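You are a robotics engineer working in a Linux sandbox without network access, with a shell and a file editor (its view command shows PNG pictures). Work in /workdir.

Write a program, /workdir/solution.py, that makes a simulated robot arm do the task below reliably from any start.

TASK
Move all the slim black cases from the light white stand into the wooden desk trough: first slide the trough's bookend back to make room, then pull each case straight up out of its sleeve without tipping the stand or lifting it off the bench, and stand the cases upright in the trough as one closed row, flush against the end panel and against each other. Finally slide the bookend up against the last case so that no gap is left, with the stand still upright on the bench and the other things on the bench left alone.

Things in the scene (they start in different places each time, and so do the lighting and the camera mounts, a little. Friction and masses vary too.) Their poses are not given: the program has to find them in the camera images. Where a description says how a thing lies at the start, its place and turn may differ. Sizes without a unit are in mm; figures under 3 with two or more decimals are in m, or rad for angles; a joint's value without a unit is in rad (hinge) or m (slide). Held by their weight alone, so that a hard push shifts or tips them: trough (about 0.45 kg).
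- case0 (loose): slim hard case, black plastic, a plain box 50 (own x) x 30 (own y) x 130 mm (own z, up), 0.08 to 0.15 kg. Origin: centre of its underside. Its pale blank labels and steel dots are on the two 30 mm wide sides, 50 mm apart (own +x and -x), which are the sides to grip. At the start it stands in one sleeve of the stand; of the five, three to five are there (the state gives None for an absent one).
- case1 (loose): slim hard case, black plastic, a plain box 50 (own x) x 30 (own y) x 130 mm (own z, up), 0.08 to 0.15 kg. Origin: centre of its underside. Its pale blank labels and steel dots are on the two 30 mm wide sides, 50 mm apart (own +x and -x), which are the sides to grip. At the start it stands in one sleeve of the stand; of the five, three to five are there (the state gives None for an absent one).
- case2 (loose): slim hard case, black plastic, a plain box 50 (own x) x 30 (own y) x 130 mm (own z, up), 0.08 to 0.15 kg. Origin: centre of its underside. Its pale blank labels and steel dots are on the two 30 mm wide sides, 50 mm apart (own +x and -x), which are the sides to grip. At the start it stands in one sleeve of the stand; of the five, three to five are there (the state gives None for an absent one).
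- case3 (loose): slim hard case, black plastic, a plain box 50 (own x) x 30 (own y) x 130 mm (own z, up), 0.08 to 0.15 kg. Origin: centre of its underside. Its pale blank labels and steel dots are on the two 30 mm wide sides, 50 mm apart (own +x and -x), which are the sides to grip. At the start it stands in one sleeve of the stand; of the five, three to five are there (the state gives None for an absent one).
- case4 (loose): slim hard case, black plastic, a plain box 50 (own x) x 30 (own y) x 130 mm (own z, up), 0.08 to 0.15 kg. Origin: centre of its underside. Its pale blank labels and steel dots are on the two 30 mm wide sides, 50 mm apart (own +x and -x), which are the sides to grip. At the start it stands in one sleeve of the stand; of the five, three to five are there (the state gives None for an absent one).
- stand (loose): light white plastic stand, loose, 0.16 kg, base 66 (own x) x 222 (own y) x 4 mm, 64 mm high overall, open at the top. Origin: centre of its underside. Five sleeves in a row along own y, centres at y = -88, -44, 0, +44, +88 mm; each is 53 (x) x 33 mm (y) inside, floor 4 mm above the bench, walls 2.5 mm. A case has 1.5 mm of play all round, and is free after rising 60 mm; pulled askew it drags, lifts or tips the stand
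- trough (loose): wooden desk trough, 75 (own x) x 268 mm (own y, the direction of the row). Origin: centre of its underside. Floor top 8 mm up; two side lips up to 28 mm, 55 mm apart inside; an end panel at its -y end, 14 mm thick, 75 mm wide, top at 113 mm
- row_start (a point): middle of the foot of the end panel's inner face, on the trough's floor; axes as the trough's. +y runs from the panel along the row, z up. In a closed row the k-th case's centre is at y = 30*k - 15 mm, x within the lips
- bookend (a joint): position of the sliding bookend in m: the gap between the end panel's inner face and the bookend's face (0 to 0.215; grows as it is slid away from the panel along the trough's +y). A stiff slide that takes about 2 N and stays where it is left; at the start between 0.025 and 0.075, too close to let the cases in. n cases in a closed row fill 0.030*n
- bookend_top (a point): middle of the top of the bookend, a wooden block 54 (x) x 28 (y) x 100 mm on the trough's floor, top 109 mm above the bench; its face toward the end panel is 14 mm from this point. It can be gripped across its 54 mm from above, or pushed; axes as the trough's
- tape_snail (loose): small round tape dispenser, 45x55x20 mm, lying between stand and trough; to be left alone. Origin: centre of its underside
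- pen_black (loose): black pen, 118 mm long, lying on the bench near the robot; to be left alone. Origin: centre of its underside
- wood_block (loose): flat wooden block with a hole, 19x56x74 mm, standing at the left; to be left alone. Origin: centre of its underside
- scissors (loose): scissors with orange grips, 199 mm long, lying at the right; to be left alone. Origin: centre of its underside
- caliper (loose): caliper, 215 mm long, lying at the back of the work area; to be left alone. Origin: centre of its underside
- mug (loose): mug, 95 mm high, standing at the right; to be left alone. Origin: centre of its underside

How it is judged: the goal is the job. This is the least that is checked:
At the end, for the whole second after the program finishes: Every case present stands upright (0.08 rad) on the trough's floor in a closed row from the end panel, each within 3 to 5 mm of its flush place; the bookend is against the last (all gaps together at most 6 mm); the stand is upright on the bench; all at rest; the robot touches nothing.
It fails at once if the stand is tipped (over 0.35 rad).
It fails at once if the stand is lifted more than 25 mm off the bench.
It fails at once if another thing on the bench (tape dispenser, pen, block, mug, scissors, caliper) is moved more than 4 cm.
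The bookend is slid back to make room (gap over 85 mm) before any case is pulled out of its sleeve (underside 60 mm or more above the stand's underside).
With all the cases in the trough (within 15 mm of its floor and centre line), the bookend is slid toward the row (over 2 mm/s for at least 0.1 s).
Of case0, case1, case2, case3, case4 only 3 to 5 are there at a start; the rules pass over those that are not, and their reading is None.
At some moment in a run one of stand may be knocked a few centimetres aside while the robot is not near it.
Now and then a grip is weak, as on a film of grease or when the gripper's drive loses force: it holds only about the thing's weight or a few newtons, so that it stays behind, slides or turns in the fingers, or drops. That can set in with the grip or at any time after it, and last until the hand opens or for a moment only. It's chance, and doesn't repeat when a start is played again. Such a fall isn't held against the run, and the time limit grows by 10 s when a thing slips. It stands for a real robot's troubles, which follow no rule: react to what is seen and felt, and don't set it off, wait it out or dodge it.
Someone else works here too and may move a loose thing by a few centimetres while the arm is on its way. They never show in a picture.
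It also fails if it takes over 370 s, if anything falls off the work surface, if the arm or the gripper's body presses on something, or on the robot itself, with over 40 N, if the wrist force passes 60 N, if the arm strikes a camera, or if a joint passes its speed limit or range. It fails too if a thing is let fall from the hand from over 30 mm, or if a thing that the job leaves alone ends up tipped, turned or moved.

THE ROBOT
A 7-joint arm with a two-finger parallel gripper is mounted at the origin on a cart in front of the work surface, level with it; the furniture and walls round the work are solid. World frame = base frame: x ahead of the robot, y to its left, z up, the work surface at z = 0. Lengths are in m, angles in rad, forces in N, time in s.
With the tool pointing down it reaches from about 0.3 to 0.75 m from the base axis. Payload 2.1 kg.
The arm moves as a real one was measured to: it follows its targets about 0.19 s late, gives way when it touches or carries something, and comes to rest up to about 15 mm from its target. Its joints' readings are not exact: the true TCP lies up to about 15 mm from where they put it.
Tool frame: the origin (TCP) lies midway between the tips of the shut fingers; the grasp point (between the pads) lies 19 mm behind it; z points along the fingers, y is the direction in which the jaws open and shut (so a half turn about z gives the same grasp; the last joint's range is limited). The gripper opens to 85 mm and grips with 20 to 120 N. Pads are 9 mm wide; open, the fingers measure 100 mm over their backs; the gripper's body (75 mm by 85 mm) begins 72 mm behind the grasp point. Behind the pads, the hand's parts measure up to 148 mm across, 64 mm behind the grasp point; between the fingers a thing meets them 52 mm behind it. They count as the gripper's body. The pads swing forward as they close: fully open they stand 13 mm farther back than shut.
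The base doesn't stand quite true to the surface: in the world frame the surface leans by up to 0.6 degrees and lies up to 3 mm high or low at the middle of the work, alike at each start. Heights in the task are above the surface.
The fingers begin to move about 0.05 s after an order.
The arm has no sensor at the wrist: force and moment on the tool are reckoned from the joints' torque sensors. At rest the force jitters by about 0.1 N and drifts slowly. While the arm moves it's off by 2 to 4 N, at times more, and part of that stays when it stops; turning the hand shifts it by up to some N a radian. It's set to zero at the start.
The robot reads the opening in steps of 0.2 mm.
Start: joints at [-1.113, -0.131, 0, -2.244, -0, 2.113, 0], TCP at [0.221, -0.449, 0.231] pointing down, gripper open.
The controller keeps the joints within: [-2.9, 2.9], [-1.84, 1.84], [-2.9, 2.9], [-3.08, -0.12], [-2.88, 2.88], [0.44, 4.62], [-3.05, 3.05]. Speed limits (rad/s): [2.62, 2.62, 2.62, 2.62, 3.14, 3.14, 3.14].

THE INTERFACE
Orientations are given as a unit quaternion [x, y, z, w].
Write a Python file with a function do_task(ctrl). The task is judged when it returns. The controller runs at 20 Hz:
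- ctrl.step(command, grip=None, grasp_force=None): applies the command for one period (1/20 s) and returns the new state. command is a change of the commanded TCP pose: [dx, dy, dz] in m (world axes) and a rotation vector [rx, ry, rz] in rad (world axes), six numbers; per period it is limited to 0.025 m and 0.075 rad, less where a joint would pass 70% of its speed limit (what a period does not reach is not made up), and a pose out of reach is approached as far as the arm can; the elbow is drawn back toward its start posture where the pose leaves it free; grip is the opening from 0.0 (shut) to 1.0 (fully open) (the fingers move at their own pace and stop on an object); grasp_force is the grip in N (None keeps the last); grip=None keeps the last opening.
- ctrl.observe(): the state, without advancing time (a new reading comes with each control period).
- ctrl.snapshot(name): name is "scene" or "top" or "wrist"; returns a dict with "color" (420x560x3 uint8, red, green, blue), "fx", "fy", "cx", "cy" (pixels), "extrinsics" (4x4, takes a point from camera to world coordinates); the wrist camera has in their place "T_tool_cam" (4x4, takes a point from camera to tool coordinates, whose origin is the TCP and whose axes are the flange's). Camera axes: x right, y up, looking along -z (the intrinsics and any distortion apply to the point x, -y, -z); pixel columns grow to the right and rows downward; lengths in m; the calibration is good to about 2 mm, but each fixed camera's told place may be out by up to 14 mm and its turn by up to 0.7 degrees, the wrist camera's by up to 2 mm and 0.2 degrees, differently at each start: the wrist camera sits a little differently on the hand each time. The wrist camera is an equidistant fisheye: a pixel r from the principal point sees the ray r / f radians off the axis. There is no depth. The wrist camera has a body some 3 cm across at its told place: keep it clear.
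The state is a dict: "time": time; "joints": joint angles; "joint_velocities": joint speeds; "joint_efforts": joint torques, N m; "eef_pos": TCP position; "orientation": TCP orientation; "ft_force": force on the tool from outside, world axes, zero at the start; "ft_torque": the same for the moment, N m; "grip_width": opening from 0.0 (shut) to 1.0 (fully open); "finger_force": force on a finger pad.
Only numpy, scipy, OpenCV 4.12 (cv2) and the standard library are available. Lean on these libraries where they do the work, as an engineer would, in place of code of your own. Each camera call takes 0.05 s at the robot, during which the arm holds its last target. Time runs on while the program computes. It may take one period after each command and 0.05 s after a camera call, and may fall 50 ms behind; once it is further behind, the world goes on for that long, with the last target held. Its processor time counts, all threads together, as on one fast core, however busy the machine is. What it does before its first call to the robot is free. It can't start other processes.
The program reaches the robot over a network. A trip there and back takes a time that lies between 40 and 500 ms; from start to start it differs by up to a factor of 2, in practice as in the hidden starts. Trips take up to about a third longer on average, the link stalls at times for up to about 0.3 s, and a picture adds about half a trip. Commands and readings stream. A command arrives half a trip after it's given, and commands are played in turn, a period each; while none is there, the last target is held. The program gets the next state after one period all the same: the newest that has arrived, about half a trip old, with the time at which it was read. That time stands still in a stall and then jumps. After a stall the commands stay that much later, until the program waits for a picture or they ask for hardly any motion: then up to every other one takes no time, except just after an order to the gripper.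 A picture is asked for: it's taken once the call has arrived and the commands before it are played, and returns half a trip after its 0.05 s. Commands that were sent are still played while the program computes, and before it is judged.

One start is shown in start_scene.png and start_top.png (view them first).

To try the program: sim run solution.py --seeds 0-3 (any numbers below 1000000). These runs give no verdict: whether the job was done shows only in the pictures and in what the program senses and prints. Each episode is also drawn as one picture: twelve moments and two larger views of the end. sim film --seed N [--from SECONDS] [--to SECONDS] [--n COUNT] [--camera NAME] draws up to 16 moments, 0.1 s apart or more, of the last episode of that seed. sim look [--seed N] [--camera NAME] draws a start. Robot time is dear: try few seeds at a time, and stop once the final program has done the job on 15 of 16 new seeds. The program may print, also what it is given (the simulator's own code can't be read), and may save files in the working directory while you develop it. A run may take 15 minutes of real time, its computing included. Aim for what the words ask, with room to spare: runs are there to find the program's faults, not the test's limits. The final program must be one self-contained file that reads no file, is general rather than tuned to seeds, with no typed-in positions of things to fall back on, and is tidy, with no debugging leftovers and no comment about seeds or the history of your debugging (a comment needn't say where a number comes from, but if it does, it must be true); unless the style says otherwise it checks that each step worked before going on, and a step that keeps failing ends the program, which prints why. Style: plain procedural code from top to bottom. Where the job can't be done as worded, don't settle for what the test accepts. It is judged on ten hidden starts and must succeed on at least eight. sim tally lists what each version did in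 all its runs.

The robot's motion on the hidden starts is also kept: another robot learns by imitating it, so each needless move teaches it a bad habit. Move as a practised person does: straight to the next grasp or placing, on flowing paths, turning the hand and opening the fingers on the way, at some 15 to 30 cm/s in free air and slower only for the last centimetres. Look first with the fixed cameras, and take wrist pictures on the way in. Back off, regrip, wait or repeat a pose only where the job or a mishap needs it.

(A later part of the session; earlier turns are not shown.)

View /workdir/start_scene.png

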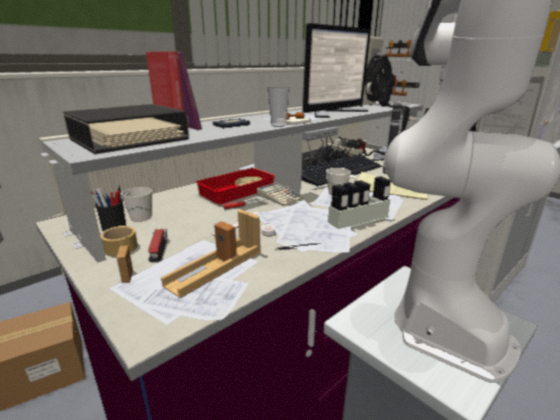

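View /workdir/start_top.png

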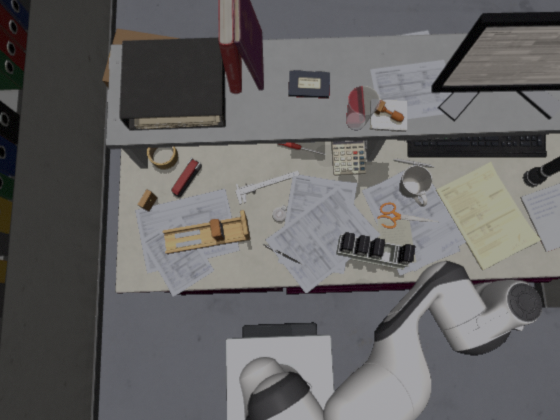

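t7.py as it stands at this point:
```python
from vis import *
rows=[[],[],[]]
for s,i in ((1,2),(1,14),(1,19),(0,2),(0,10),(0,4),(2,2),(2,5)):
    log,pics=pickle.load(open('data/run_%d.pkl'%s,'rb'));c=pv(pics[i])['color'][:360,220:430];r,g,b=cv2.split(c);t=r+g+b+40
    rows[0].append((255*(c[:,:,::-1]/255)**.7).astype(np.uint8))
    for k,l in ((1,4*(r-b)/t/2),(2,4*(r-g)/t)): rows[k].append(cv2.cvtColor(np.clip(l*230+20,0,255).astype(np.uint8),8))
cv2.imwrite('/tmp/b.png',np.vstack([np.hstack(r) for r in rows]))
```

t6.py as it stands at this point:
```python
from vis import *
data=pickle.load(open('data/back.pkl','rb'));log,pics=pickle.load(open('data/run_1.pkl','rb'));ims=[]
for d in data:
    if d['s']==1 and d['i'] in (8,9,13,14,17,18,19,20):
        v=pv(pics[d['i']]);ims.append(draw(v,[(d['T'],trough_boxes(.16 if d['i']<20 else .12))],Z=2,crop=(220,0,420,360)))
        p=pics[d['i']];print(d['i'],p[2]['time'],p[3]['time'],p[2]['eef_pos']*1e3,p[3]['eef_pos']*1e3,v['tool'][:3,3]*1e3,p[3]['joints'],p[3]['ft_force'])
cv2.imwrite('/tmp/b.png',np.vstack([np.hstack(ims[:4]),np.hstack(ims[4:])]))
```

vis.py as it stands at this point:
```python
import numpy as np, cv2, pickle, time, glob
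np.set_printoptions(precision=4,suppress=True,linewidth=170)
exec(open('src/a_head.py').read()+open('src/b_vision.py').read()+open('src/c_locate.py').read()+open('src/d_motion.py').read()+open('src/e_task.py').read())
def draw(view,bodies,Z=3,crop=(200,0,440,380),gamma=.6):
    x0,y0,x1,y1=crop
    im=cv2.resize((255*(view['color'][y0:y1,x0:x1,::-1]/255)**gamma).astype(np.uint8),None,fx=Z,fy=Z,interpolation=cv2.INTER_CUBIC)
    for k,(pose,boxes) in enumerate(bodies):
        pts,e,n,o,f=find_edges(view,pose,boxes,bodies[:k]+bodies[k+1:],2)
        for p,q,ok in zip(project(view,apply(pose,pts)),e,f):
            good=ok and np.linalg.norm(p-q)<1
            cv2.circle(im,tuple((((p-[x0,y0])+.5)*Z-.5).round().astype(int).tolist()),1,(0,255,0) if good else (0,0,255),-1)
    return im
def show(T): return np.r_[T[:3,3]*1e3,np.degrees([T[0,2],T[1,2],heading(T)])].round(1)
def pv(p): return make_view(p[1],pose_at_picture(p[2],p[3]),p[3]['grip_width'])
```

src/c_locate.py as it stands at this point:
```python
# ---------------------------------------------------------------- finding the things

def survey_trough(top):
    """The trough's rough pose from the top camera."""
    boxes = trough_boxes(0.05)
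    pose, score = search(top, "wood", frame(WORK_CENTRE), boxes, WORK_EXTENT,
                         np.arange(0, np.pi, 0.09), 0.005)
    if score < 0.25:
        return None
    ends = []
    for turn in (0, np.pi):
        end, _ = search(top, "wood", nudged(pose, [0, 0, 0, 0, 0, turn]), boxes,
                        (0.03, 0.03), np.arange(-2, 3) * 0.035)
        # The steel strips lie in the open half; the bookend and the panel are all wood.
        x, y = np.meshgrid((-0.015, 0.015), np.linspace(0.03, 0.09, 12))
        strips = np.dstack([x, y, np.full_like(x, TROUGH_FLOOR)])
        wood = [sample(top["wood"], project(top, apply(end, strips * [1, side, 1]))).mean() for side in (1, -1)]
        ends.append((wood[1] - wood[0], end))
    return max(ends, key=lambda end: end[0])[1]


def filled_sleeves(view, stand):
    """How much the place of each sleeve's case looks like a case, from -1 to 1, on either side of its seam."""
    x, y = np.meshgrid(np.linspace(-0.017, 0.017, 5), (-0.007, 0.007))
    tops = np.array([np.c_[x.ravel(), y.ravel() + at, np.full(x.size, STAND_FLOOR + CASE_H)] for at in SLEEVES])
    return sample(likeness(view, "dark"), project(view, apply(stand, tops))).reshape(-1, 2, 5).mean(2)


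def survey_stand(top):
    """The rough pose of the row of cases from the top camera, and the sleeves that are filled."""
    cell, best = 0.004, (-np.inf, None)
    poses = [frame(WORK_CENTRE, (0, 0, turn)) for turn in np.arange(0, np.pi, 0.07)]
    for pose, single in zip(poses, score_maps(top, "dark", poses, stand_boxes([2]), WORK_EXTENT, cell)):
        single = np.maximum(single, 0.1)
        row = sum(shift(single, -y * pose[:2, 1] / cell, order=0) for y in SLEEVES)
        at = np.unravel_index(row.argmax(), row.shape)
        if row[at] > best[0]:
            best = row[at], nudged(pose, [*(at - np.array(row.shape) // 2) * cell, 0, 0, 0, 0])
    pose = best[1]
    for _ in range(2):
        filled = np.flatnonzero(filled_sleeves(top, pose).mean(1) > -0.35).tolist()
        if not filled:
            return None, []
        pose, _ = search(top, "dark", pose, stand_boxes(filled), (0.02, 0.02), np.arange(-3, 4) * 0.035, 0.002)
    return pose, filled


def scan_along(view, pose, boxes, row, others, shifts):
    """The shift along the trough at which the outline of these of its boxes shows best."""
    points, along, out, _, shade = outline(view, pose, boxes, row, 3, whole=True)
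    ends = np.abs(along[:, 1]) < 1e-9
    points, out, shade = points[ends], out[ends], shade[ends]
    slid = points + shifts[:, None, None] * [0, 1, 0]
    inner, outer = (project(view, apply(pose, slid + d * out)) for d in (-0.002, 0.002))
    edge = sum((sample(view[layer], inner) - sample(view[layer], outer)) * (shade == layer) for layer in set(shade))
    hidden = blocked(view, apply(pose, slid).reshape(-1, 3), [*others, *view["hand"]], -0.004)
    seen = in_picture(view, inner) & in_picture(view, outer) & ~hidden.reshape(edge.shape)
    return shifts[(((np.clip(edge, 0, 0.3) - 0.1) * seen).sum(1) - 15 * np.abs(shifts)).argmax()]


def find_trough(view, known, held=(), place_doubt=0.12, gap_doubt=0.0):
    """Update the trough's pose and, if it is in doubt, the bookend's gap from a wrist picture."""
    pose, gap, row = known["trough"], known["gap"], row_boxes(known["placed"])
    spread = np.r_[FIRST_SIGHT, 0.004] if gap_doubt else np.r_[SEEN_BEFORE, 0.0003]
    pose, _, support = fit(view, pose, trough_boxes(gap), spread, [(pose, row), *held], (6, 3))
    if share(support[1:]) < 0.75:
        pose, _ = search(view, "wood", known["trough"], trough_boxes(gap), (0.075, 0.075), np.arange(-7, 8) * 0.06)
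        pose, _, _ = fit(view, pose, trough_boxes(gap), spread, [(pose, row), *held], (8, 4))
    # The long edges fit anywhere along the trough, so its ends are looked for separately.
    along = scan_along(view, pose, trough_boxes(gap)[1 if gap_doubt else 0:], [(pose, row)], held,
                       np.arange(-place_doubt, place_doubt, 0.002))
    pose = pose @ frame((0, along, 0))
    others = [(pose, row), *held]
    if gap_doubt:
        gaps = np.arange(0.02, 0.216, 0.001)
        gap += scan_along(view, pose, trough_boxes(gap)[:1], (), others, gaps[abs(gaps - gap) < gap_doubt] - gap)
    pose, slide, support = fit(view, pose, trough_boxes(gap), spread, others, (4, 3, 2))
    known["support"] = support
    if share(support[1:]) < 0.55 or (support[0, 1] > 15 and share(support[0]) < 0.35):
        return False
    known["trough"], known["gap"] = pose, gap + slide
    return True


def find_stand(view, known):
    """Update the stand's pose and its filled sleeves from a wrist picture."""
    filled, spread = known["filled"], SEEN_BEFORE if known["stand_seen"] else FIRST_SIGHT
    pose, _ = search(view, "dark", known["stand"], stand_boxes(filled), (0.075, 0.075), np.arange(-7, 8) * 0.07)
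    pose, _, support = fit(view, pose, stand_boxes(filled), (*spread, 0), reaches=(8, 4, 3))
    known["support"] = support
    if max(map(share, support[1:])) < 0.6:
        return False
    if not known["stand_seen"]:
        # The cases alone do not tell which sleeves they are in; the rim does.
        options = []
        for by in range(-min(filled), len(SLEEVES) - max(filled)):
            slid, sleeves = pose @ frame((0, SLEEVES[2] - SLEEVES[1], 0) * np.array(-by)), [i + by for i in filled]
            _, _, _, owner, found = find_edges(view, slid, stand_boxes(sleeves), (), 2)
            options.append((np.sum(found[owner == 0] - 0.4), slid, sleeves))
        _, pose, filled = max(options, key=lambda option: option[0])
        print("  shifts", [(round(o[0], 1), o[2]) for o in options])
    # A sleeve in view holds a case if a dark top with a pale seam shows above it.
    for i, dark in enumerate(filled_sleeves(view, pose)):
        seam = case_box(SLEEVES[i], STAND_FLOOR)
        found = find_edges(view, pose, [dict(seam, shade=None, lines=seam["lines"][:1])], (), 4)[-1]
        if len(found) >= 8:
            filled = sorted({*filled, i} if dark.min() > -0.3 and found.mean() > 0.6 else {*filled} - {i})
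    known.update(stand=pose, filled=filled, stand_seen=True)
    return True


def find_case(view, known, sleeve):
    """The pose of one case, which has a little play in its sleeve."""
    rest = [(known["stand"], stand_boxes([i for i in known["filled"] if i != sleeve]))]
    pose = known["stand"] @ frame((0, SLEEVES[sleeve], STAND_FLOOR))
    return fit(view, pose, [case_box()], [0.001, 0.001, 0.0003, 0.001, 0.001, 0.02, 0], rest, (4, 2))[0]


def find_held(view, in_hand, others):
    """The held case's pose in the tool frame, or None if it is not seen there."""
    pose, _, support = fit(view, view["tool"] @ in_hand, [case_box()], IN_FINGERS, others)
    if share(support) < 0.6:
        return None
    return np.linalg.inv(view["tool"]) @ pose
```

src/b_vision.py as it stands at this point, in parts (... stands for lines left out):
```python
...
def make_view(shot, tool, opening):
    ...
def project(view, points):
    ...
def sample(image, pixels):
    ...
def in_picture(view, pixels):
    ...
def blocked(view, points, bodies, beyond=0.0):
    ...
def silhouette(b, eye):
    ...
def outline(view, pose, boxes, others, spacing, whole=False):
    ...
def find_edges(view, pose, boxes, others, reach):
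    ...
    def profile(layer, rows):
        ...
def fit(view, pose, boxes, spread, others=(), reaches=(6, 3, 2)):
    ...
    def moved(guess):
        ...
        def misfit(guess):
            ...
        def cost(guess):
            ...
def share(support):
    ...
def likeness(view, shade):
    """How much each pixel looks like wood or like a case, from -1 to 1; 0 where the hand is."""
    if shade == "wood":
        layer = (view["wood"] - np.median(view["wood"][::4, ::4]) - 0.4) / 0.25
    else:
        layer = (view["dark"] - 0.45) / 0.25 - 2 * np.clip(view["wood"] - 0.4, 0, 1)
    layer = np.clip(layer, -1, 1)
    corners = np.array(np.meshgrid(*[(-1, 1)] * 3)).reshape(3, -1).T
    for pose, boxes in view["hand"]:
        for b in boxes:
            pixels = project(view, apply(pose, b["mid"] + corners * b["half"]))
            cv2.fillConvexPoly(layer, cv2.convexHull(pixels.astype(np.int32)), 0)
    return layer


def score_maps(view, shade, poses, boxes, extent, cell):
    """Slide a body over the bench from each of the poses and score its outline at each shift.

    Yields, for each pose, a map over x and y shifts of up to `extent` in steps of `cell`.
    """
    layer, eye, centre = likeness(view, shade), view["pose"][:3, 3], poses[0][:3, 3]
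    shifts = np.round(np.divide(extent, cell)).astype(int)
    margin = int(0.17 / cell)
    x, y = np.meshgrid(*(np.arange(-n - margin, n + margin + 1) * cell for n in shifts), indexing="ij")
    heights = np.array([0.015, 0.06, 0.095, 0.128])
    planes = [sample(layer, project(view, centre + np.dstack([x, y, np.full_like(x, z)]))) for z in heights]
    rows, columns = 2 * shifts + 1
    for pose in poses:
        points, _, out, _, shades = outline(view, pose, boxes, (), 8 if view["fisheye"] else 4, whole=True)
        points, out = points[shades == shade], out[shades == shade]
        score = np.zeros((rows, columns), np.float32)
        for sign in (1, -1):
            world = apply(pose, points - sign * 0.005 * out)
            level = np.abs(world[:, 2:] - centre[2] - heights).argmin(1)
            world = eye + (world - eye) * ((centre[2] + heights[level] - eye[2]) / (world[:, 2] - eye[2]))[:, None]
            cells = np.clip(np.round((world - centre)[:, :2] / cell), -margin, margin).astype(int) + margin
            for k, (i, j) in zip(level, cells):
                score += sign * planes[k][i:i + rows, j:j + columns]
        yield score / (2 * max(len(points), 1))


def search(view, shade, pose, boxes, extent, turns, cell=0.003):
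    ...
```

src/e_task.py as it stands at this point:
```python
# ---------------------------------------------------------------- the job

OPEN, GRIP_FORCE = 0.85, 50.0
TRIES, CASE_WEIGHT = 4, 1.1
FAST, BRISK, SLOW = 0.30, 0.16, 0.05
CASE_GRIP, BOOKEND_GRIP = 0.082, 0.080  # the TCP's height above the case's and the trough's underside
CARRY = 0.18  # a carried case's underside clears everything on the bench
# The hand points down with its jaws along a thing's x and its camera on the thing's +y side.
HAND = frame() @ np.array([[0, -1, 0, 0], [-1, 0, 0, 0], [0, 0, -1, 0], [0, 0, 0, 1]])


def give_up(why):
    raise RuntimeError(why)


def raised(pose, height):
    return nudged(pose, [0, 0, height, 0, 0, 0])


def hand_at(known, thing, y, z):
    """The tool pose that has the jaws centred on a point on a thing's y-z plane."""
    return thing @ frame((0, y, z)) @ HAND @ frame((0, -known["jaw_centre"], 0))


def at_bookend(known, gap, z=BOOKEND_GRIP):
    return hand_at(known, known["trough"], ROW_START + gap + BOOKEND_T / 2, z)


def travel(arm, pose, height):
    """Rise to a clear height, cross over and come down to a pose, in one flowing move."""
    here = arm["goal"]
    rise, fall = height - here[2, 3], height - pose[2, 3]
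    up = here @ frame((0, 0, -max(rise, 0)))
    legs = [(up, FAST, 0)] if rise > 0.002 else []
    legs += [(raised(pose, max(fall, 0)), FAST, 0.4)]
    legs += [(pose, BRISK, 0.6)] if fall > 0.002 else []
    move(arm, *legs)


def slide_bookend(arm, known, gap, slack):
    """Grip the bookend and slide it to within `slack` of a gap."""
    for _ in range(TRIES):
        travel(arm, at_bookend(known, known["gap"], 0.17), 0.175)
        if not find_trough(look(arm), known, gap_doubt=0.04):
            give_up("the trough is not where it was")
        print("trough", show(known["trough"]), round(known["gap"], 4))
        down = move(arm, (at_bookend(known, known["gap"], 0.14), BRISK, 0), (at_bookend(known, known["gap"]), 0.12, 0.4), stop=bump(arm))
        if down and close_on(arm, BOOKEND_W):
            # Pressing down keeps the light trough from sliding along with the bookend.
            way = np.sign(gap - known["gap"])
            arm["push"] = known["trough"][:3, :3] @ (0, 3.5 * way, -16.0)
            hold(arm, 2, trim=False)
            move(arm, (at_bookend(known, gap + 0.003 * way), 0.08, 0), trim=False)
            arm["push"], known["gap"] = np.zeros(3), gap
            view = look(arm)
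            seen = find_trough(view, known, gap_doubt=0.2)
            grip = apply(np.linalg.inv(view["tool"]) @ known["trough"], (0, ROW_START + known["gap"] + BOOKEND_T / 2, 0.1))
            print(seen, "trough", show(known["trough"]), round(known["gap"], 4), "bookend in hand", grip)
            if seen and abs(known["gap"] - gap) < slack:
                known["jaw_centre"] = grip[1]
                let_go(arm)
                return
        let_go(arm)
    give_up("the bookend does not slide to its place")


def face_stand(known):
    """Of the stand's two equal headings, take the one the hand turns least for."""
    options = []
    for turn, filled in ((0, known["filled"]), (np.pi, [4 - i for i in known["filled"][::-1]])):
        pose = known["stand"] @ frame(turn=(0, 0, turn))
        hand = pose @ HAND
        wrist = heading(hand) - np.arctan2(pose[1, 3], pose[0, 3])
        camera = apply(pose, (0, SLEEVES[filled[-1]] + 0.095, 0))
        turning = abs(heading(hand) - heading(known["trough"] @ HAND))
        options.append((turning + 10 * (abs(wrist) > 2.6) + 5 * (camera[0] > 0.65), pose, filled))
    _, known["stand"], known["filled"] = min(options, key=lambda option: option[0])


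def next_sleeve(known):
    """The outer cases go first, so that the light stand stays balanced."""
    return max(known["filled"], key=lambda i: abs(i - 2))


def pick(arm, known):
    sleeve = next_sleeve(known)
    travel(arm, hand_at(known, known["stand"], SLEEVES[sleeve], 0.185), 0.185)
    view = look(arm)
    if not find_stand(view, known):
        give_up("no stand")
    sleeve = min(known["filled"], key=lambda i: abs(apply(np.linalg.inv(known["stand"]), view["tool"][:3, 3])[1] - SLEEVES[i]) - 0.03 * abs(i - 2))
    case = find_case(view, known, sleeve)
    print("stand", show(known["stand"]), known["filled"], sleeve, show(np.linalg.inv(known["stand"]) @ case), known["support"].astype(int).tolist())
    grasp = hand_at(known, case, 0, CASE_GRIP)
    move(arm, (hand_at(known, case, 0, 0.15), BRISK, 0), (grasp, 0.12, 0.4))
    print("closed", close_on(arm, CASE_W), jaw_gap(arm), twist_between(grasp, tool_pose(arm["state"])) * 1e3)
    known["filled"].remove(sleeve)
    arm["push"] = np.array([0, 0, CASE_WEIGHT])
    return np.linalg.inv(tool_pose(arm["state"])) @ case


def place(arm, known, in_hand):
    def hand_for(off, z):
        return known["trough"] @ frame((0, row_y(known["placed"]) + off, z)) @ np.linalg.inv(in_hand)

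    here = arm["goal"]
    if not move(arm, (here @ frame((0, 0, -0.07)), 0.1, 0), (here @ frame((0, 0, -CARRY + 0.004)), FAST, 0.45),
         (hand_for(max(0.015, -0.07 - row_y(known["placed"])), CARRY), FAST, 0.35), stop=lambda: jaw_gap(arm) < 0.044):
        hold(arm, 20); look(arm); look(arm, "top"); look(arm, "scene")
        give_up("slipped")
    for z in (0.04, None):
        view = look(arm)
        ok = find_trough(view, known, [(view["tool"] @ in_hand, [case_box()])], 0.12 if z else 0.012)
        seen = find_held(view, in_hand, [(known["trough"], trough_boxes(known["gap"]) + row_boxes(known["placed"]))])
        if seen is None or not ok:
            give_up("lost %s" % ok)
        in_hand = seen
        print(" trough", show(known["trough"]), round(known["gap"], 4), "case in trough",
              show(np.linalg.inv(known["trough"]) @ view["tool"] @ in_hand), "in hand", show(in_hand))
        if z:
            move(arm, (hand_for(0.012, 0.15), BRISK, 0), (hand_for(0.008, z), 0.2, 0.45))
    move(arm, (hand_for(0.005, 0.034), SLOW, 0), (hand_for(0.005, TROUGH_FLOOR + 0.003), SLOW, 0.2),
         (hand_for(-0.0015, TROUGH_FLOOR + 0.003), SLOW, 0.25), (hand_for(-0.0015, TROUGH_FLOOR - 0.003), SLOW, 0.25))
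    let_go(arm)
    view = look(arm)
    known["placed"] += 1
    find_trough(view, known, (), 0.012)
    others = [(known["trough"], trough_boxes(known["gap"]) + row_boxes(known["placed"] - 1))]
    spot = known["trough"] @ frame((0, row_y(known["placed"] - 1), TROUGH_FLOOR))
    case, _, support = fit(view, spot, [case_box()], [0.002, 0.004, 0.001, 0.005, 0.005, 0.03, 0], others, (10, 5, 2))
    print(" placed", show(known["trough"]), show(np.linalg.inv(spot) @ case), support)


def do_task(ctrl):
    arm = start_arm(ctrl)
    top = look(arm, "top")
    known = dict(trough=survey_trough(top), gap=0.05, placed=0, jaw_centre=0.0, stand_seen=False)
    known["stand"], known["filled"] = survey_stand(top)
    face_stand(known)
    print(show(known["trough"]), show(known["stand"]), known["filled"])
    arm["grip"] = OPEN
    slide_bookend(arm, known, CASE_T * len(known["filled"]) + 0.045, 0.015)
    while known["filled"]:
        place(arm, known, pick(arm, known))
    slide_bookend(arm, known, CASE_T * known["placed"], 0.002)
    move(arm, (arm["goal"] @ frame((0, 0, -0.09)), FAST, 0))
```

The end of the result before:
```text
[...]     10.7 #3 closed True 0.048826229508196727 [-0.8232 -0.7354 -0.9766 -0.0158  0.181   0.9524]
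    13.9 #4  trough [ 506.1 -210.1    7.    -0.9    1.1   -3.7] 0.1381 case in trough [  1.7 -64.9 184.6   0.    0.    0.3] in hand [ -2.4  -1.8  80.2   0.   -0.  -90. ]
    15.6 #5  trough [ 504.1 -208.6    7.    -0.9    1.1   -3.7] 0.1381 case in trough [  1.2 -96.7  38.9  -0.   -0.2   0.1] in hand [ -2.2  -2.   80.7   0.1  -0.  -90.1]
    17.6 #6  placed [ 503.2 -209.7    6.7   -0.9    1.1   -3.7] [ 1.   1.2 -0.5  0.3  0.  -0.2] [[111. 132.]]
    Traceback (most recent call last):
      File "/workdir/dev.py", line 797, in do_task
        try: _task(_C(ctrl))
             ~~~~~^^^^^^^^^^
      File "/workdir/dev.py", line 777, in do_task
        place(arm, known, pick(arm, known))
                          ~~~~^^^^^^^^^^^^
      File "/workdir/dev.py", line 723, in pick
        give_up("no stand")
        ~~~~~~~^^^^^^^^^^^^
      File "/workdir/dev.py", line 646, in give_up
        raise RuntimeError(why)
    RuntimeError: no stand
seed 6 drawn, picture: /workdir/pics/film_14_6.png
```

```bash
cd /workdir; python3 - <<'E'
from vis import *
ims=[]
for s,i in ((2,11),(3,3),(3,7),(5,19),(6,3),(6,7)):
    log,pics=pickle.load(open('data/run_%d.pkl'%s,'rb'));im=pics[i][1]['color'][:,:,::-1].copy();cv2.putText(im,'%d #%d'%(s,i),(3,15),0,.55,(0,0,255),2);ims.append(im)
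cv2.imwrite('/tmp/b.png',np.vstack([np.hstack(ims[:3]),np.hstack(ims[3:])]))
E
```

View /tmp/b.png

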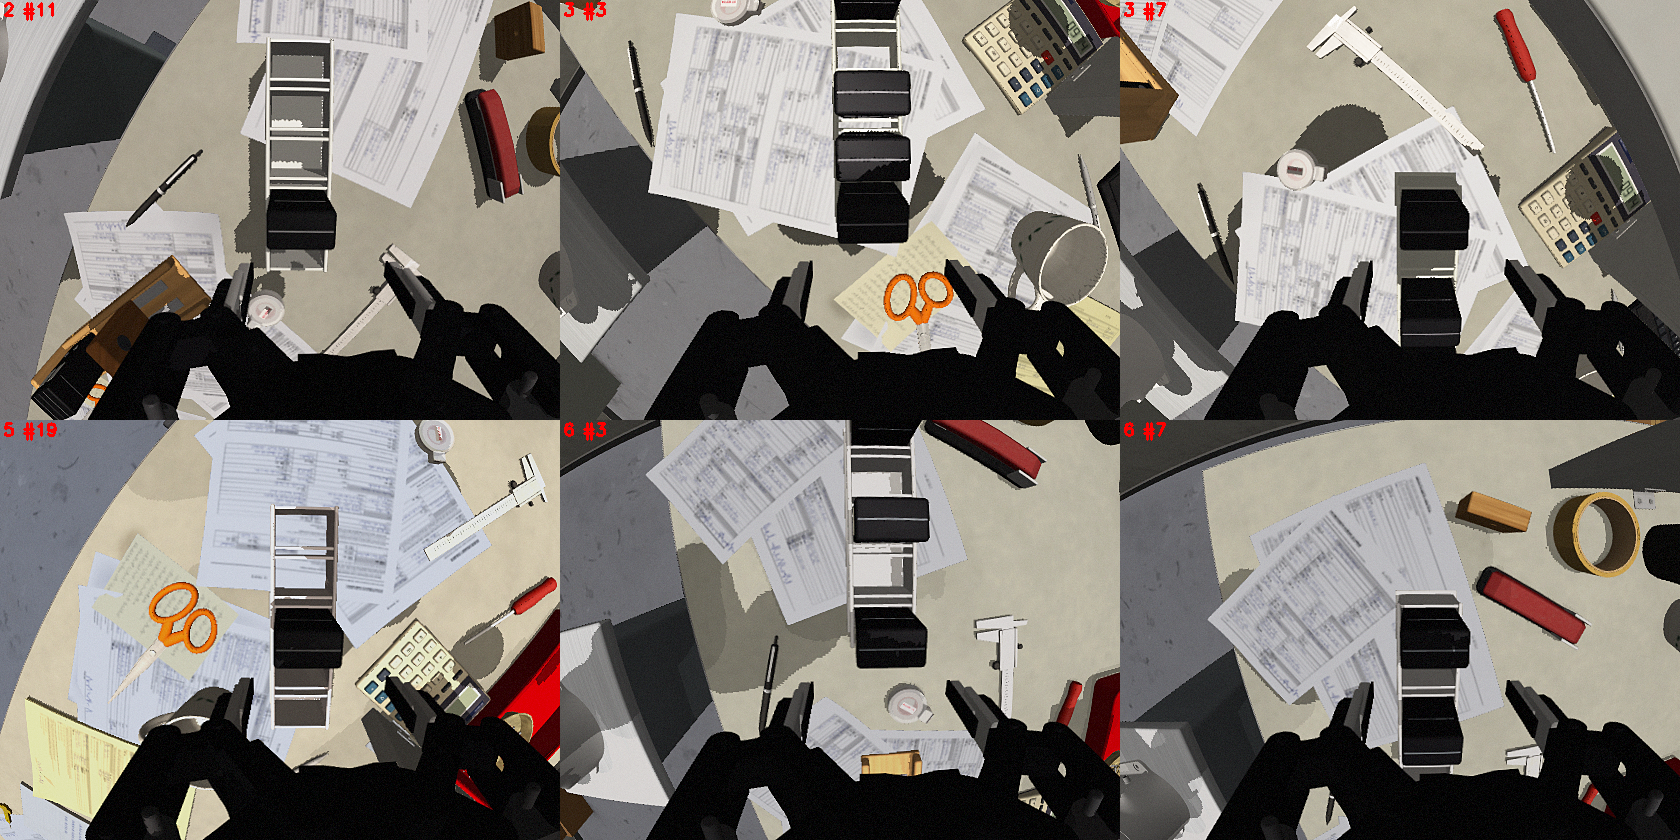

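```bash
cd /workdir; cat > t9.py <<'E'
from vis import *
import sys
truth={0:[1,2,3],1:[0,1,3,4],2:[0,1,4],3:[0,1,2,4],4:[1,2,3,4],5:[0,1,2,3,4],6:[0,2,4]}
order={0:[1,3,2],1:[1,0,4,3],2:[0,4,1],3:[0,4],4:[4,1,3,2],5:[0,4,1,3,2],6:[0,4]}
for s in truth:
    log,pics=pickle.load(open('data/s_%d.pkl'%s,'rb'));top=pv(pics[0])
    k=dict(trough=survey_trough(top),stand_seen=False);k['stand'],k['filled']=survey_stand(top);face_stand(k);tr=list(truth[s])
    for n,o in enumerate(order[s]):
        v=pv(pics[3+4*n]);P,sc=search(v,"dark",k["stand"],stand_boxes(k['filled']),(0.075,0.075),np.arange(-7,8)*0.07)
        ok=find_stand(v,k);print(s,n,ok,'BAD' if k['filled']!=tr or not ok else '',show(P),round(sc,2),show(k['stand']),k['filled'],k['support'].astype(int).tolist())
        print('     ',filled_sleeves(v,k['stand']).min(1).round(2))
        tr.remove(o);k['filled']=list(tr)
E
for s in 0 1 2 3 4 5 6; do cp data/run_$s.pkl data/s_$s.pkl; done; OMP_NUM_THREADS=1 python3 t9.py
```

```text
  shifts [(np.float64(-26.4), [0, 1, 2]), (np.float64(-10.6), [1, 2, 3]), (np.float64(-29.6), [2, 3, 4])]
0 0 True  [546.  158.    0.    0.    0.   72.2] 0.84 [545.7 157.4   4.2  -0.5   0.2  68.5] [1, 2, 3] [[54, 156], [72, 72], [50, 52], [52, 67]]
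      [-1.  1.  1.  1. -1.]
0 1 True  [545.7 160.4   4.2  -0.5   0.2  64.5] 0.95 [546.9 160.2   5.3  -0.5   0.2  68.6] [2, 3] [[117, 154], [63, 63], [57, 57]]
      [ 0.    0.    1.    1.   -0.99]
0 2 False BAD [546.9 160.2   5.3  -0.5   0.4  56.6] 0.85 [546.9 160.2   5.3  -0.5   0.2  68.6] [2] [[26, 203], [19, 59]]
      [ 0.   -0.99  1.   -0.98 -0.98]
  shifts [(np.float64(4.0), [0, 1, 3, 4])]
1 0 True  [ 439. -195.    0.    0.    0.    4.] 0.86 [ 437.7 -193.5    5.1   -0.1    0.6    2.6] [0, 1, 3, 4] [[60, 139], [57, 57], [44, 47], [44, 45], [41, 41]]
      [ 1.    1.   -0.81  1.    0.76]
1 1 True  [ 437.7 -193.5    5.1   -0.1    0.6    2.6] 0.69 [ 437.  -194.3    4.3   -0.1    0.6    2.6] [0, 3, 4] [[76, 171], [69, 70], [50, 55], [20, 20]]
      [ 1.   -0.92 -1.    1.    0.  ]
1 2 True  [ 443.  -191.3    4.3   -0.1    0.6    2.6] 0.97 [ 443.4 -192.1    6.2   -0.1    0.6    3. ] [3, 4] [[64, 102], [50, 53], [36, 45]]
      [0. 0. 0. 1. 1.]
1 3 True  [ 443.4 -198.1    6.2   -0.2    0.6    7. ] 0.84 [ 437.  -198.1    6.9   -0.2    0.6    2.9] [3] [[91, 165], [65, 71]]
      [ 0.    0.   -0.1   1.   -0.81]
  shifts [(np.float64(61.4), [0, 1, 4])]
2 0 True  [489.  125.    0.    0.    0.   34.1] 0.58 [489.3 125.5   2.   -0.5   0.2  35.8] [0, 1, 4] [[114, 160], [68, 70], [51, 52], [26, 26]]
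      [ 1.    1.   -0.54 -0.93  0.  ]
2 1 True  [492.3 128.5   2.   -0.5   0.2  35.8] 0.52 [493.5 129.9   3.6  -0.5   0.2  36.1] [1, 4] [[67, 124], [18, 18], [56, 57]]
      [ 0.  0.  0. -1.  1.]
2 2 False BAD [502.5 129.9   3.6  -0.4   0.3  20.1] 0.96 [493.5 129.9   3.6  -0.5   0.2  36.1] [1] [[23, 211], [16, 58]]
      [-0.96  1.   -0.96 -0.88 -1.  ]
  shifts [(np.float64(14.0), [0, 1, 2, 4])]
3 0 True BAD [ 534.  -192.     0.     0.     0.   -39.6] 0.67 [ 531.9 -192.4    5.9   -0.3    0.4  -38.8] [0, 1, 2, 3, 4] [[71, 150], [68, 71], [46, 52], [48, 66], [4, 6]]
      [1.   0.89 0.92 0.09 0.  ]
3 1 True  [ 537.9 -192.4    5.9   -0.3    0.4  -38.8] 0.59 [ 536.7 -193.9    7.1   -0.3    0.4  -38.5] [1, 2, 4] [[27, 90], [0, 0], [37, 41], [57, 57]]
      [0.   0.   0.   0.53 1.  ]
  shifts [(np.float64(-23.2), [0, 1, 2, 3]), (np.float64(0.6), [1, 2, 3, 4])]
4 0 True  [466.  274.    0.    0.    0.   34.1] 0.56 [466.7 272.8   4.1  -0.2   0.   34.5] [1, 2, 3, 4] [[16, 51], [0, 0], [20, 20], [39, 39], [43, 44]]
      [0. 0. 0. 1. 1.]
4 1 True  [463.7 269.8   4.1  -0.2   0.   34.5] 0.88 [464.6 268.5   3.   -0.2   0.   34.4] [1, 2, 3] [[25, 148], [69, 69], [49, 50], [52, 80]]
      [-1.  1.  1.  1. -1.]
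4 2 True  [467.6 271.5   3.   -0.2   0.   38.4] 0.95 [466.7 271.2   3.1  -0.2   0.   34.8] [2, 3] [[90, 154], [63, 63], [54, 55]]
      [ 0.  0.  1.  1. -1.]
4 3 True  [469.7 268.2   3.1  -0.2   0.   34.8] 0.8 [466.5 269.6   2.   -0.2   0.   34.3] [2] [[111, 204], [68, 69]]
      [ 0. -1.  1. -1. -1.]
  shifts [(np.float64(-1.4), [0, 1, 2, 3, 4])]
5 0 True  [ 553.  -290.     0.     0.     0.    42.1] 0.76 [ 553.9 -289.6    5.1   -0.4    0.6   42.6] [0, 1, 2, 3, 4] [[26, 111], [58, 58], [45, 46], [58, 58], [44, 47], [15, 20]]
      [1. 1. 1. 1. 0.]
5 1 True  [ 559.9 -283.6    5.1   -0.4    0.6   42.6] 0.65 [ 557.8 -285.5    6.3   -0.4    0.6   42.7] [1, 2, 3, 4] [[16, 54], [1, 1], [23, 23], [39, 40], [43, 43]]
      [0. 0. 0. 1. 1.]
5 2 True  [ 557.8 -288.5    6.3   -0.4    0.6   42.7] 0.81 [ 555.2 -289.1    6.3   -0.5    0.6   42.7] [1, 2, 3] [[27, 148], [68, 69], [49, 50], [52, 65]]
      [-1.  1.  1.  1. -1.]
5 3 True  [ 558.2 -286.1    6.3   -0.5    0.6   46.7] 0.96 [ 557.2 -286.7    6.4   -0.5    0.6   42.7] [2, 3] [[93, 152], [63, 63], [55, 55]]
      [ 0.  0.  1.  1. -1.]
5 4 False BAD [ 566.2 -292.7    6.4   -0.7    0.3   70.8] 0.8 [ 557.2 -286.7    6.4   -0.5    0.6   42.7] [2] [[11, 203], [15, 58]]
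      [ 0.   -1.    1.   -0.96 -0.98]
  shifts [(np.float64(28.6), [0, 2, 4])]
6 0 True BAD [539.  199.    0.    0.    0.   -7.5] 0.7 [538.1 198.6   5.2  -0.4   0.4  -6.6] [0, 2, 3, 4] [[111, 188], [58, 59], [43, 57], [18, 19]]
      [ 1.  -1.   1.   0.5  0. ]
6 1 True BAD [544.1 198.6   5.2  -0.4   0.4  -6.6] 0.65 [543.2 199.8   6.   -0.4   0.4  -6. ] [2, 3, 4] [[56, 90], [54, 55], [68, 69]]
      [0.   0.   0.   0.38 1.  ]
```

```bash
cd /workdir; python3 - <<'E'
s=open('src/c_locate.py').read()
a=s.index('def find_stand');b=s.index('def find_case')
s=s[:a]+'''def find_stand(view, known):
    """Update the stand's pose and its filled sleeves from a wrist picture."""
    filled, spread = known["filled"], (*(SEEN_BEFORE if known["stand_seen"] else FIRST_SIGHT), 0)
    boxes = stand_boxes(filled)
    boxes[0]["lines"] = []
    fits = []
    for turns in ([0], np.arange(-7, 8) * 0.07):
        pose, _ = search(view, "dark", known["stand"], boxes, (0.075, 0.075), turns)
        fits.append(fit(view, pose, boxes, spread, reaches=(8, 5, 3, 2)))
        if share(fits[-1][2]) > 0.85:
            break
    pose, _, support = max(fits, key=lambda result: share(result[2]))
    known["support"] = support
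    if max(map(share, support)) < 0.6:
        return False
    if not known["stand_seen"]:
        # The cases alone do not tell which sleeves they are in; the rim does.
        options = []
        for by in range(-min(filled), len(SLEEVES) - max(filled)):
            slid, sleeves = pose @ frame((0, (SLEEVES[0] - SLEEVES[1]) * by, 0)), [i + by for i in filled]
            _, _, _, owner, found = find_edges(view, slid, stand_boxes(sleeves), (), 2)
            options.append((np.sum(found[owner == 0] - 0.3), slid, sleeves))
        _, pose, filled = max(options, key=lambda option: option[0])
        print("  shifts", [(round(o[0], 1), o[2]) for o in options])
    known.update(stand=pose, filled=filled, stand_seen=True)
    # Each sleeve whose case's top would be in view is checked for one.
    for i, dark in enumerate(filled_sleeves(view, pose).min(1)):
        top = apply(pose, [(0, SLEEVES[i] + y, STAND_FLOOR + CASE_H) for y in (-0.012, 0.012)])
        if in_picture(view, project(view, top)).all() and not blocked(view, top, view["hand"]).any():
            there = dark > -0.5 and find_case(view, known, i)[1] > (0.5 if i in filled else 0.8)
            known["filled"] = sorted({*known["filled"], i} if there else {*known["filled"]} - {i})
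    return True


def find_case(view, known, sleeve):
    """The pose of one case, which has a little play in its sleeve, and how well it shows."""
    rest = [(known["stand"], stand_boxes([i for i in known["filled"] if i != sleeve]))]
    pose = known["stand"] @ frame((0, SLEEVES[sleeve], STAND_FLOOR))
    pose, _, support = fit(view, pose, [case_box()], IN_SLEEVE, rest, (4, 2))
    return pose, share(support)


'''+s[s.index('def find_held'):]
open('src/c_locate.py','w').write(s)
s=open('src/b_vision.py').read()
s=s.replace("sign * 0.005 * out","sign * (0.003 if view[\"fisheye\"] else 0.005) * out")
s=s.replace('''        layer = (view["dark"] - 0.45) / 0.25 -''','''        layer = (view["dark"] - (0.55 if view["fisheye"] else 0.45)) / (0.4 if view["fisheye"] else 0.25) -''')
open('src/b_vision.py','w').write(s)
E
sed -i 's/^IN_FINGERS/IN_SLEEVE = (0.001, 0.001, 0.0003, 0.001, 0.001, 0.02, 0)\n&/' src/a_head.py; sed -i 's/case = find_case(view, known, sleeve)/case, _ = find_case(view, known, sleeve)/' src/e_task.py
sed -i "s/^        print('     '.*/        print('     ',filled_sleeves(v,k['stand']).min(1).round(2),np.round([find_case(v,k,i)[1] for i in range(5)],2))/" t9.py; OMP_NUM_THREADS=1 python3 t9.py
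cat > calib.py <<'E'
from vis import *
import io,contextlib
obs=[]
truth={0:[1,2,3],1:[0,1,3,4],2:[0,1,4],3:[0,1,2,4],4:[1,2,3,4],5:[0,1,2,3,4],6:[0,2,4]}
order={0:[1,3,2],1:[1,0,4,3],2:[0,4,1],3:[0,4],4:[4,1,3,2],5:[0,4,1,3,2],6:[0,4]}
for s in truth:
    log,pics=pickle.load(open('data/s_%d.pkl'%s,'rb'));top=pv(pics[0]);n=len(truth[s])
    k=dict(trough=survey_trough(top),stand_seen=False,gap=.05,placed=0);k['stand'],k['filled']=survey_stand(top);face_stand(k);tr=list(truth[s]);grp=0
    for i in range(1,len(pics)):
        v=pv(pics[i]);q=pics[i][3]['joints']-min((pics[i][3]['time']-pics[i][2]['time'])/3,.15)*pics[i][3]['joint_velocities']
        if i%4==3 and i<4*n+3:
            find_stand(v,k);P,_,sup=fit(v,k['stand'],stand_boxes(tr),(*FIRST_SIGHT[:3],.02,.02,.05,0),reaches=(3,2,2));obs.append((s,('s',int(s==1 and i>12)),q,np.linalg.inv(v['tool'])@P,len(tr)));tr.remove(order[s][i//4]);k['filled']=list(tr);continue
        k['placed']=min(n,max(0,(i-2)//4));held=[(v['tool']@frame([0,0,.081])@HAND,[case_box()])] if i%4 in(0,1) and 3<i<4*n+3 else []
        if i==2:k['gap']=.03*n+.04
        if i==4*n+4:k['gap']=.03*n
        ok=find_trough(v,k,held,.12 if i<3 or i%4 in(0,3) else .012,.04 if i<3 or i>4*n+2 else 0)
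        if ok and i<4*n+4 and i>1 and s!=1: obs.append((s,('t',0 if i>2 else 0),q,np.linalg.inv(v['tool'])@k['trough'],9 if i==2 or i>4*n+2 else -1))
pickle.dump(obs,open('data/obs.pkl','wb'))
E
OMP_NUM_THREADS=1 timeout 300 python3 calib.py >/dev/null; cat > calib2.py <<'E'
from vis import *
obs=pickle.load(open('data/obs.pkl','rb'));G=sorted({o[:2] for o in obs});ref={}
for o in obs: T=kinematics(o[2])[0]@o[3];ref.setdefault(o[:2],frame([*T[:2,3],0],[0,0,heading(T)]))
def solve(shared,per):
    n=7+3+7*13+3*len(G);A=[];y=[]
    for s,g,q,rel,kind in obs:
        P,J,_=kinematics(q);T=P@rel;e=twist_between(ref[s,g],T);r=np.zeros((6,n))
        def at(J,p): J=J.copy();J[:3]+=np.cross(J[3:].T,T[:3,3]-p).T;return J
        r[:,:7]=at(J,P[:3,3]);k=10+13*s;r[:,k:k+7]=r[:,:7]
        Rm=np.kron(np.eye(2),P[:3,:3]);r[:,k+7:k+13]=at(Rm,apply(P,[-.077,.018,-.171]))
        r[2,7:10]=[-1,T[0,3]-.5,-T[1,3]];r[3,9]=-1;r[4,8]=-1
        k=101+3*G.index((s,g));r[0,k]=r[1,k+1]=r[5,k+2]=-1
        w=np.array([1e3,1e3,700,*[0 if kind<0 else 300 if kind==9 else 100]*2,300]);A.append(r*w[:,None]);y.append(-e*w)
    pr=np.r_[[1/shared]*7,300,100,100,np.tile([1/per]*7+[800]*3+[500]*3,7),np.zeros(3*len(G))]
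    A=np.vstack(A);y=np.concatenate(y);x=np.linalg.lstsq(np.vstack([A,np.diag(pr)]),np.r_[y,np.zeros(n)],rcond=None)[0]
    print('shared',shared,'per',per,'rms',(A@x-y).reshape(-1,6).std(0),'cost',((A@x-y)**2).sum()+((x*pr)**2).sum(),'\n off',x[:7]*1e3,'table',x[7:10]*1e3);return x
solve(1e-6,1e-6);x=solve(.01,1e-6);print((x[10:101].reshape(7,13)[:,7:]*1e3).round(1));x=solve(1e-6,.008);print((x[10:101].reshape(7,13)*1e3).round(1));solve(.01,.002)
E
python3 calib2.py
```

```text
  shifts [(np.float64(-7.8), [0, 1, 2]), (np.float64(7.8), [1, 2, 3]), (np.float64(-9.7), [2, 3, 4])]
0 0 True  [546.  158.    0.    0.    0.   68.2] 0.87 [545.4 157.1   4.2  -0.4   0.4  68.5] [1, 2, 3] [[0, 0], [72, 72], [50, 52], [52, 66]]
      [-1.    1.    0.99  0.97 -1.  ] [0.03 1.   0.96 0.79 0.15]
0 1 True  [548.4 160.1   4.2  -0.4   0.4  68.5] 0.86 [546.2 160.1   5.7  -0.4   0.4  68.6] [2, 3] [[0, 0], [63, 63], [57, 57]]
      [ 0.    0.    1.    1.   -0.99] [0.87 0.29 1.   1.   0.12]
0 2 True  [546.2 160.1   5.7  -0.4   0.3  72.6] 0.79 [545.8 159.    4.6  -0.4   0.4  68.6] [2] [[0, 0], [71, 71]]
      [ 0.   -0.96  1.   -0.9  -0.9 ] [0.16 0.13 1.   0.22 0.24]
  shifts [(np.float64(21.0), [0, 1, 3, 4])]
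1 0 True  [ 436. -195.    0.    0.    0.    4.] 0.62 [ 437.7 -193.4    5.3   -0.1    0.6    2.6] [0, 1, 3, 4] [[0, 0], [57, 57], [44, 47], [45, 46], [35, 41]]
      [ 0.84  0.92 -0.86  0.58  0.41] [1.   0.96 0.24 0.98 1.  ]
1 1 True  [ 437.7 -193.4    5.3   -0.1    0.6    2.6] 0.62 [ 437.  -194.1    4.2   -0.1    0.6    2.6] [0, 3, 4] [[0, 0], [69, 70], [50, 55], [20, 20]]
      [ 0.85 -0.92 -1.    0.69  0.  ] [0.99 0.18 0.26 0.91 1.  ]
1 2 True  [ 443.  -194.1    4.2   -0.1    0.6    2.6] 0.86 [ 442.6 -191.7    6.6   -0.1    0.6    2.4] [3, 4] [[0, 0], [52, 53], [43, 45]]
      [0.   0.   0.   0.97 0.85] [0.   0.67 0.04 1.   0.96]
1 3 True  [ 436.6 -197.7    6.6   -0.1    0.6    2.4] 0.82 [ 436.3 -197.8    6.6   -0.1    0.6    2.1] [3] [[0, 0], [70, 71]]
      [ 0.    0.   -0.22  0.89 -0.88] [0.2  0.15 0.26 0.99 0.19]
  shifts [(np.float64(68.0), [0, 1, 4])]
2 0 True  [489.  125.    0.    0.    0.   34.1] 0.49 [489.  125.3   2.6  -0.5   0.4  35.9] [0, 1, 4] [[0, 0], [68, 70], [51, 52], [25, 26]]
      [ 1.    0.99 -0.58 -0.85  0.  ] [0.99 1.   0.23 0.43 0.96]
2 1 True  [492.  128.3   2.6  -0.5   0.4  35.9] 0.5 [493.1 129.5   3.6  -0.5   0.4  35.9] [1, 4] [[0, 0], [17, 18], [56, 57]]
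      [ 0.    0.    0.   -0.98  1.  ] [0.   0.94 0.17 0.07 0.98]
2 2 True  [490.1 126.5   3.6  -0.5   0.4  35.9] 0.82 [490.1 127.    3.6  -0.5   0.3  35.5] [1] [[0, 0], [68, 69]]
      [-0.97  1.   -0.95 -0.79 -1.  ] [0.06 0.99 0.   0.25 0.1 ]
  shifts [(np.float64(18.7), [0, 1, 2, 4])]
3 0 True  [ 531.  -192.     0.     0.     0.   -39.6] 0.56 [ 531.9 -191.8    6.3   -0.4    0.3  -38.6] [0, 1, 2, 4] [[0, 0], [68, 71], [45, 52], [49, 66], [4, 6]]
      [ 1.    0.36  0.35 -0.21  0.  ] [0.96 0.92 0.74 0.19 0.4 ]
3 1 True  [ 537.9 -191.8    6.3   -0.4    0.3  -38.6] 0.58 [ 537.  -193.     7.8   -0.4    0.3  -38.5] [1, 2, 4] [[0, 0], [0, 0], [39, 41], [58, 58]]
      [0.   0.   0.   0.39 1.  ] [0.   0.   0.95 0.26 1.  ]
  shifts [(np.float64(-13.2), [0, 1, 2, 3]), (np.float64(1.7), [1, 2, 3, 4])]
4 0 True  [466.  274.    0.    0.    0.   34.1] 0.55 [465.3 273.7   5.4   0.   -0.2  34.6] [1, 2, 3, 4] [[0, 0], [0, 0], [19, 19], [39, 39], [43, 44]]
      [0. 0. 0. 1. 1.] [0.   0.   1.   1.   0.98]
4 1 True  [465.3 267.7   5.4   0.   -0.2  34.6] 0.79 [464.  269.    3.2   0.   -0.2  34.5] [1, 2, 3] [[0, 0], [69, 69], [50, 51], [52, 80]]
      [-1.    1.    0.99  0.71 -1.  ] [0.05 1.   0.98 0.65 0.06]
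4 2 True  [467.  272.    3.2   0.   -0.2  38.5] 0.88 [465.6 271.9   3.5   0.   -0.2  34.5] [2, 3] [[0, 0], [63, 63], [54, 55]]
      [ 0.   -0.    1.    1.   -0.99] [0.36 0.26 1.   0.98 0.18]
4 3 True  [465.6 268.9   3.5   0.   -0.2  34.5] 0.81 [464.9 270.5   3.3   0.   -0.2  34.2] [2] [[0, 0], [68, 69]]
      [ 0.   -1.    1.   -0.99 -1.  ] [0.15 0.1  0.99 0.16 0.41]
  shifts [(np.float64(5.7), [0, 1, 2, 3, 4])]
5 0 True  [ 553.  -287.     0.     0.     0.    42.1] 0.69 [ 553.9 -289.6    5.3   -0.5    0.7   42.6] [0, 1, 2, 3, 4] [[0, 0], [58, 58], [45, 46], [58, 58], [43, 47], [11, 20]]
      [1.   0.94 1.   1.   0.  ] [1.   0.98 1.   0.96 1.  ]
5 1 True  [ 559.9 -286.6    5.3   -0.5    0.7   42.6] 0.63 [ 557.  -285.4    7.9   -0.5    0.6   42.7] [1, 2, 3, 4] [[0, 0], [0, 0], [23, 23], [40, 40], [43, 43]]
      [0. 0. 0. 1. 1.] [0. 0. 1. 1. 1.]
5 2 True  [ 554.  -288.4    7.9   -0.5    0.6   42.7] 0.8 [ 555.2 -289.1    6.3   -0.5    0.7   42.5] [1, 2, 3] [[0, 0], [68, 69], [48, 50], [52, 65]]
      [-1.    1.    0.86  0.92 -1.  ] [0.1  0.99 0.98 0.8  0.22]
5 3 True  [ 558.2 -286.1    6.3   -0.5    0.7   42.5] 0.9 [ 556.7 -286.6    6.8   -0.4    0.6   42.6] [2, 3] [[0, 0], [63, 63], [55, 55]]
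      [ 0.   -0.01  1.    1.   -0.97] [0.53 0.04 1.   1.   0.05]
5 4 True  [ 556.7 -286.6    6.8   -0.5    0.6   50.7] 0.77 [ 556.5 -286.7    6.2   -0.4    0.6   42.5] [2] [[0, 0], [70, 70]]
      [ 0.   -1.    1.   -0.96 -0.96] [0.18 0.19 1.   0.17 0.18]
  shifts [(np.float64(51.9), [0, 2, 4])]
6 0 True  [536.  199.    0.    0.    0.   -7.5] 0.6 [537.  198.4   5.   -0.1   0.5  -6.4] [0, 2, 4] [[0, 0], [58, 59], [43, 57], [18, 19]]
      [ 1.   -1.    0.84  0.04  0.  ] [0.98 0.   0.75 0.28 0.95]
6 1 True  [543.  198.4   5.   -0.1   0.5  -6.4] 0.66 [542.4 199.8   7.   -0.1   0.5  -6.1] [2, 4] [[0, 0], [37, 41], [56, 57]]
      [0.   0.   0.   0.31 1.  ] [0.   0.   0.93 0.15 0.98]
shared 1e-06 per 1e-06 rms [1.6206 1.0964 0.6192 0.8069 0.2797 0.4809] cost 473.5741731690928 
 off [-0.  0.  0. -0.  0. -0.  0.] table [  4.9365 -11.7016  -6.7258]
shared 0.01 per 1e-06 rms [0.3418 0.6584 0.319  0.2158 0.1912 0.4917] cost 86.99151610703868 
 off [  0.5576   7.3687   5.5755  -0.0225   8.4937 -12.8241  20.5289] table [ 0.3189  3.3337 -4.6928]
[[ 0.  -0.   0.3  0.5 -1.2  0.2]
 [ 0.  -0.  -0.2  0.1 -0.2  0.3]
 [-0.  -0.  -0.2 -1.4  0.   0. ]
 [ 0.   0.   0.9  0.3 -0.3 -0.2]
 [ 0.  -0.1 -1.3 -0.7 -1.4  0.3]
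 [ 0.   0.  -0.7 -0.8 -0.5 -0.1]
 [-0.   0.   1.2 -0.5 -0.1  0.3]]
shared 1e-06 per 0.008 rms [0.4978 0.6534 0.3124 0.2292 0.1636 0.4946] cost 132.11442742931777 
 off [ 0.  0.  0. -0.  0. -0.  0.] table [ 0.6465  0.9892 -4.8198]
[[  0.    4.6   6.3  -4.5   9.9  -7.7  12.2   0.   -0.    0.   -0.5  -0.9   0.8]
 [  0.2   2.3   1.6  -5.8  11.2  -7.3  11.   -0.   -0.   -0.2  -0.3   0.2   0.7]
 [  0.3   5.2   3.9  -2.6   7.2 -12.   13.4  -0.   -0.   -0.4  -0.8  -0.4   0.8]
 [ -0.1   4.4   2.1  -5.1   8.3  -7.   12.4   0.    0.    0.7  -0.2   0.2   0.8]
 [  0.1   4.7   7.9   0.2   9.5 -12.   15.1   0.   -0.1  -0.1  -1.4  -0.9   0.9]
 [ -0.1   4.4   3.   -1.1   8.9 -11.4  14.4   0.    0.    0.2  -1.   -0.4   0.9]
 [ -0.1   6.9   3.7  -4.3   8.2  -7.4  14.7  -0.    0.   -0.1  -0.4  -0.3   0.9]]
shared 0.01 per 0.002 rms [0.3364 0.648  0.3112 0.2115 0.1728 0.4906] cost 83.83638488745265 
 off [  0.4902   7.4002   5.5964  -0.0735   8.4489 -12.6746  20.4642] table [ 0.2846  3.2094 -4.6595]
```

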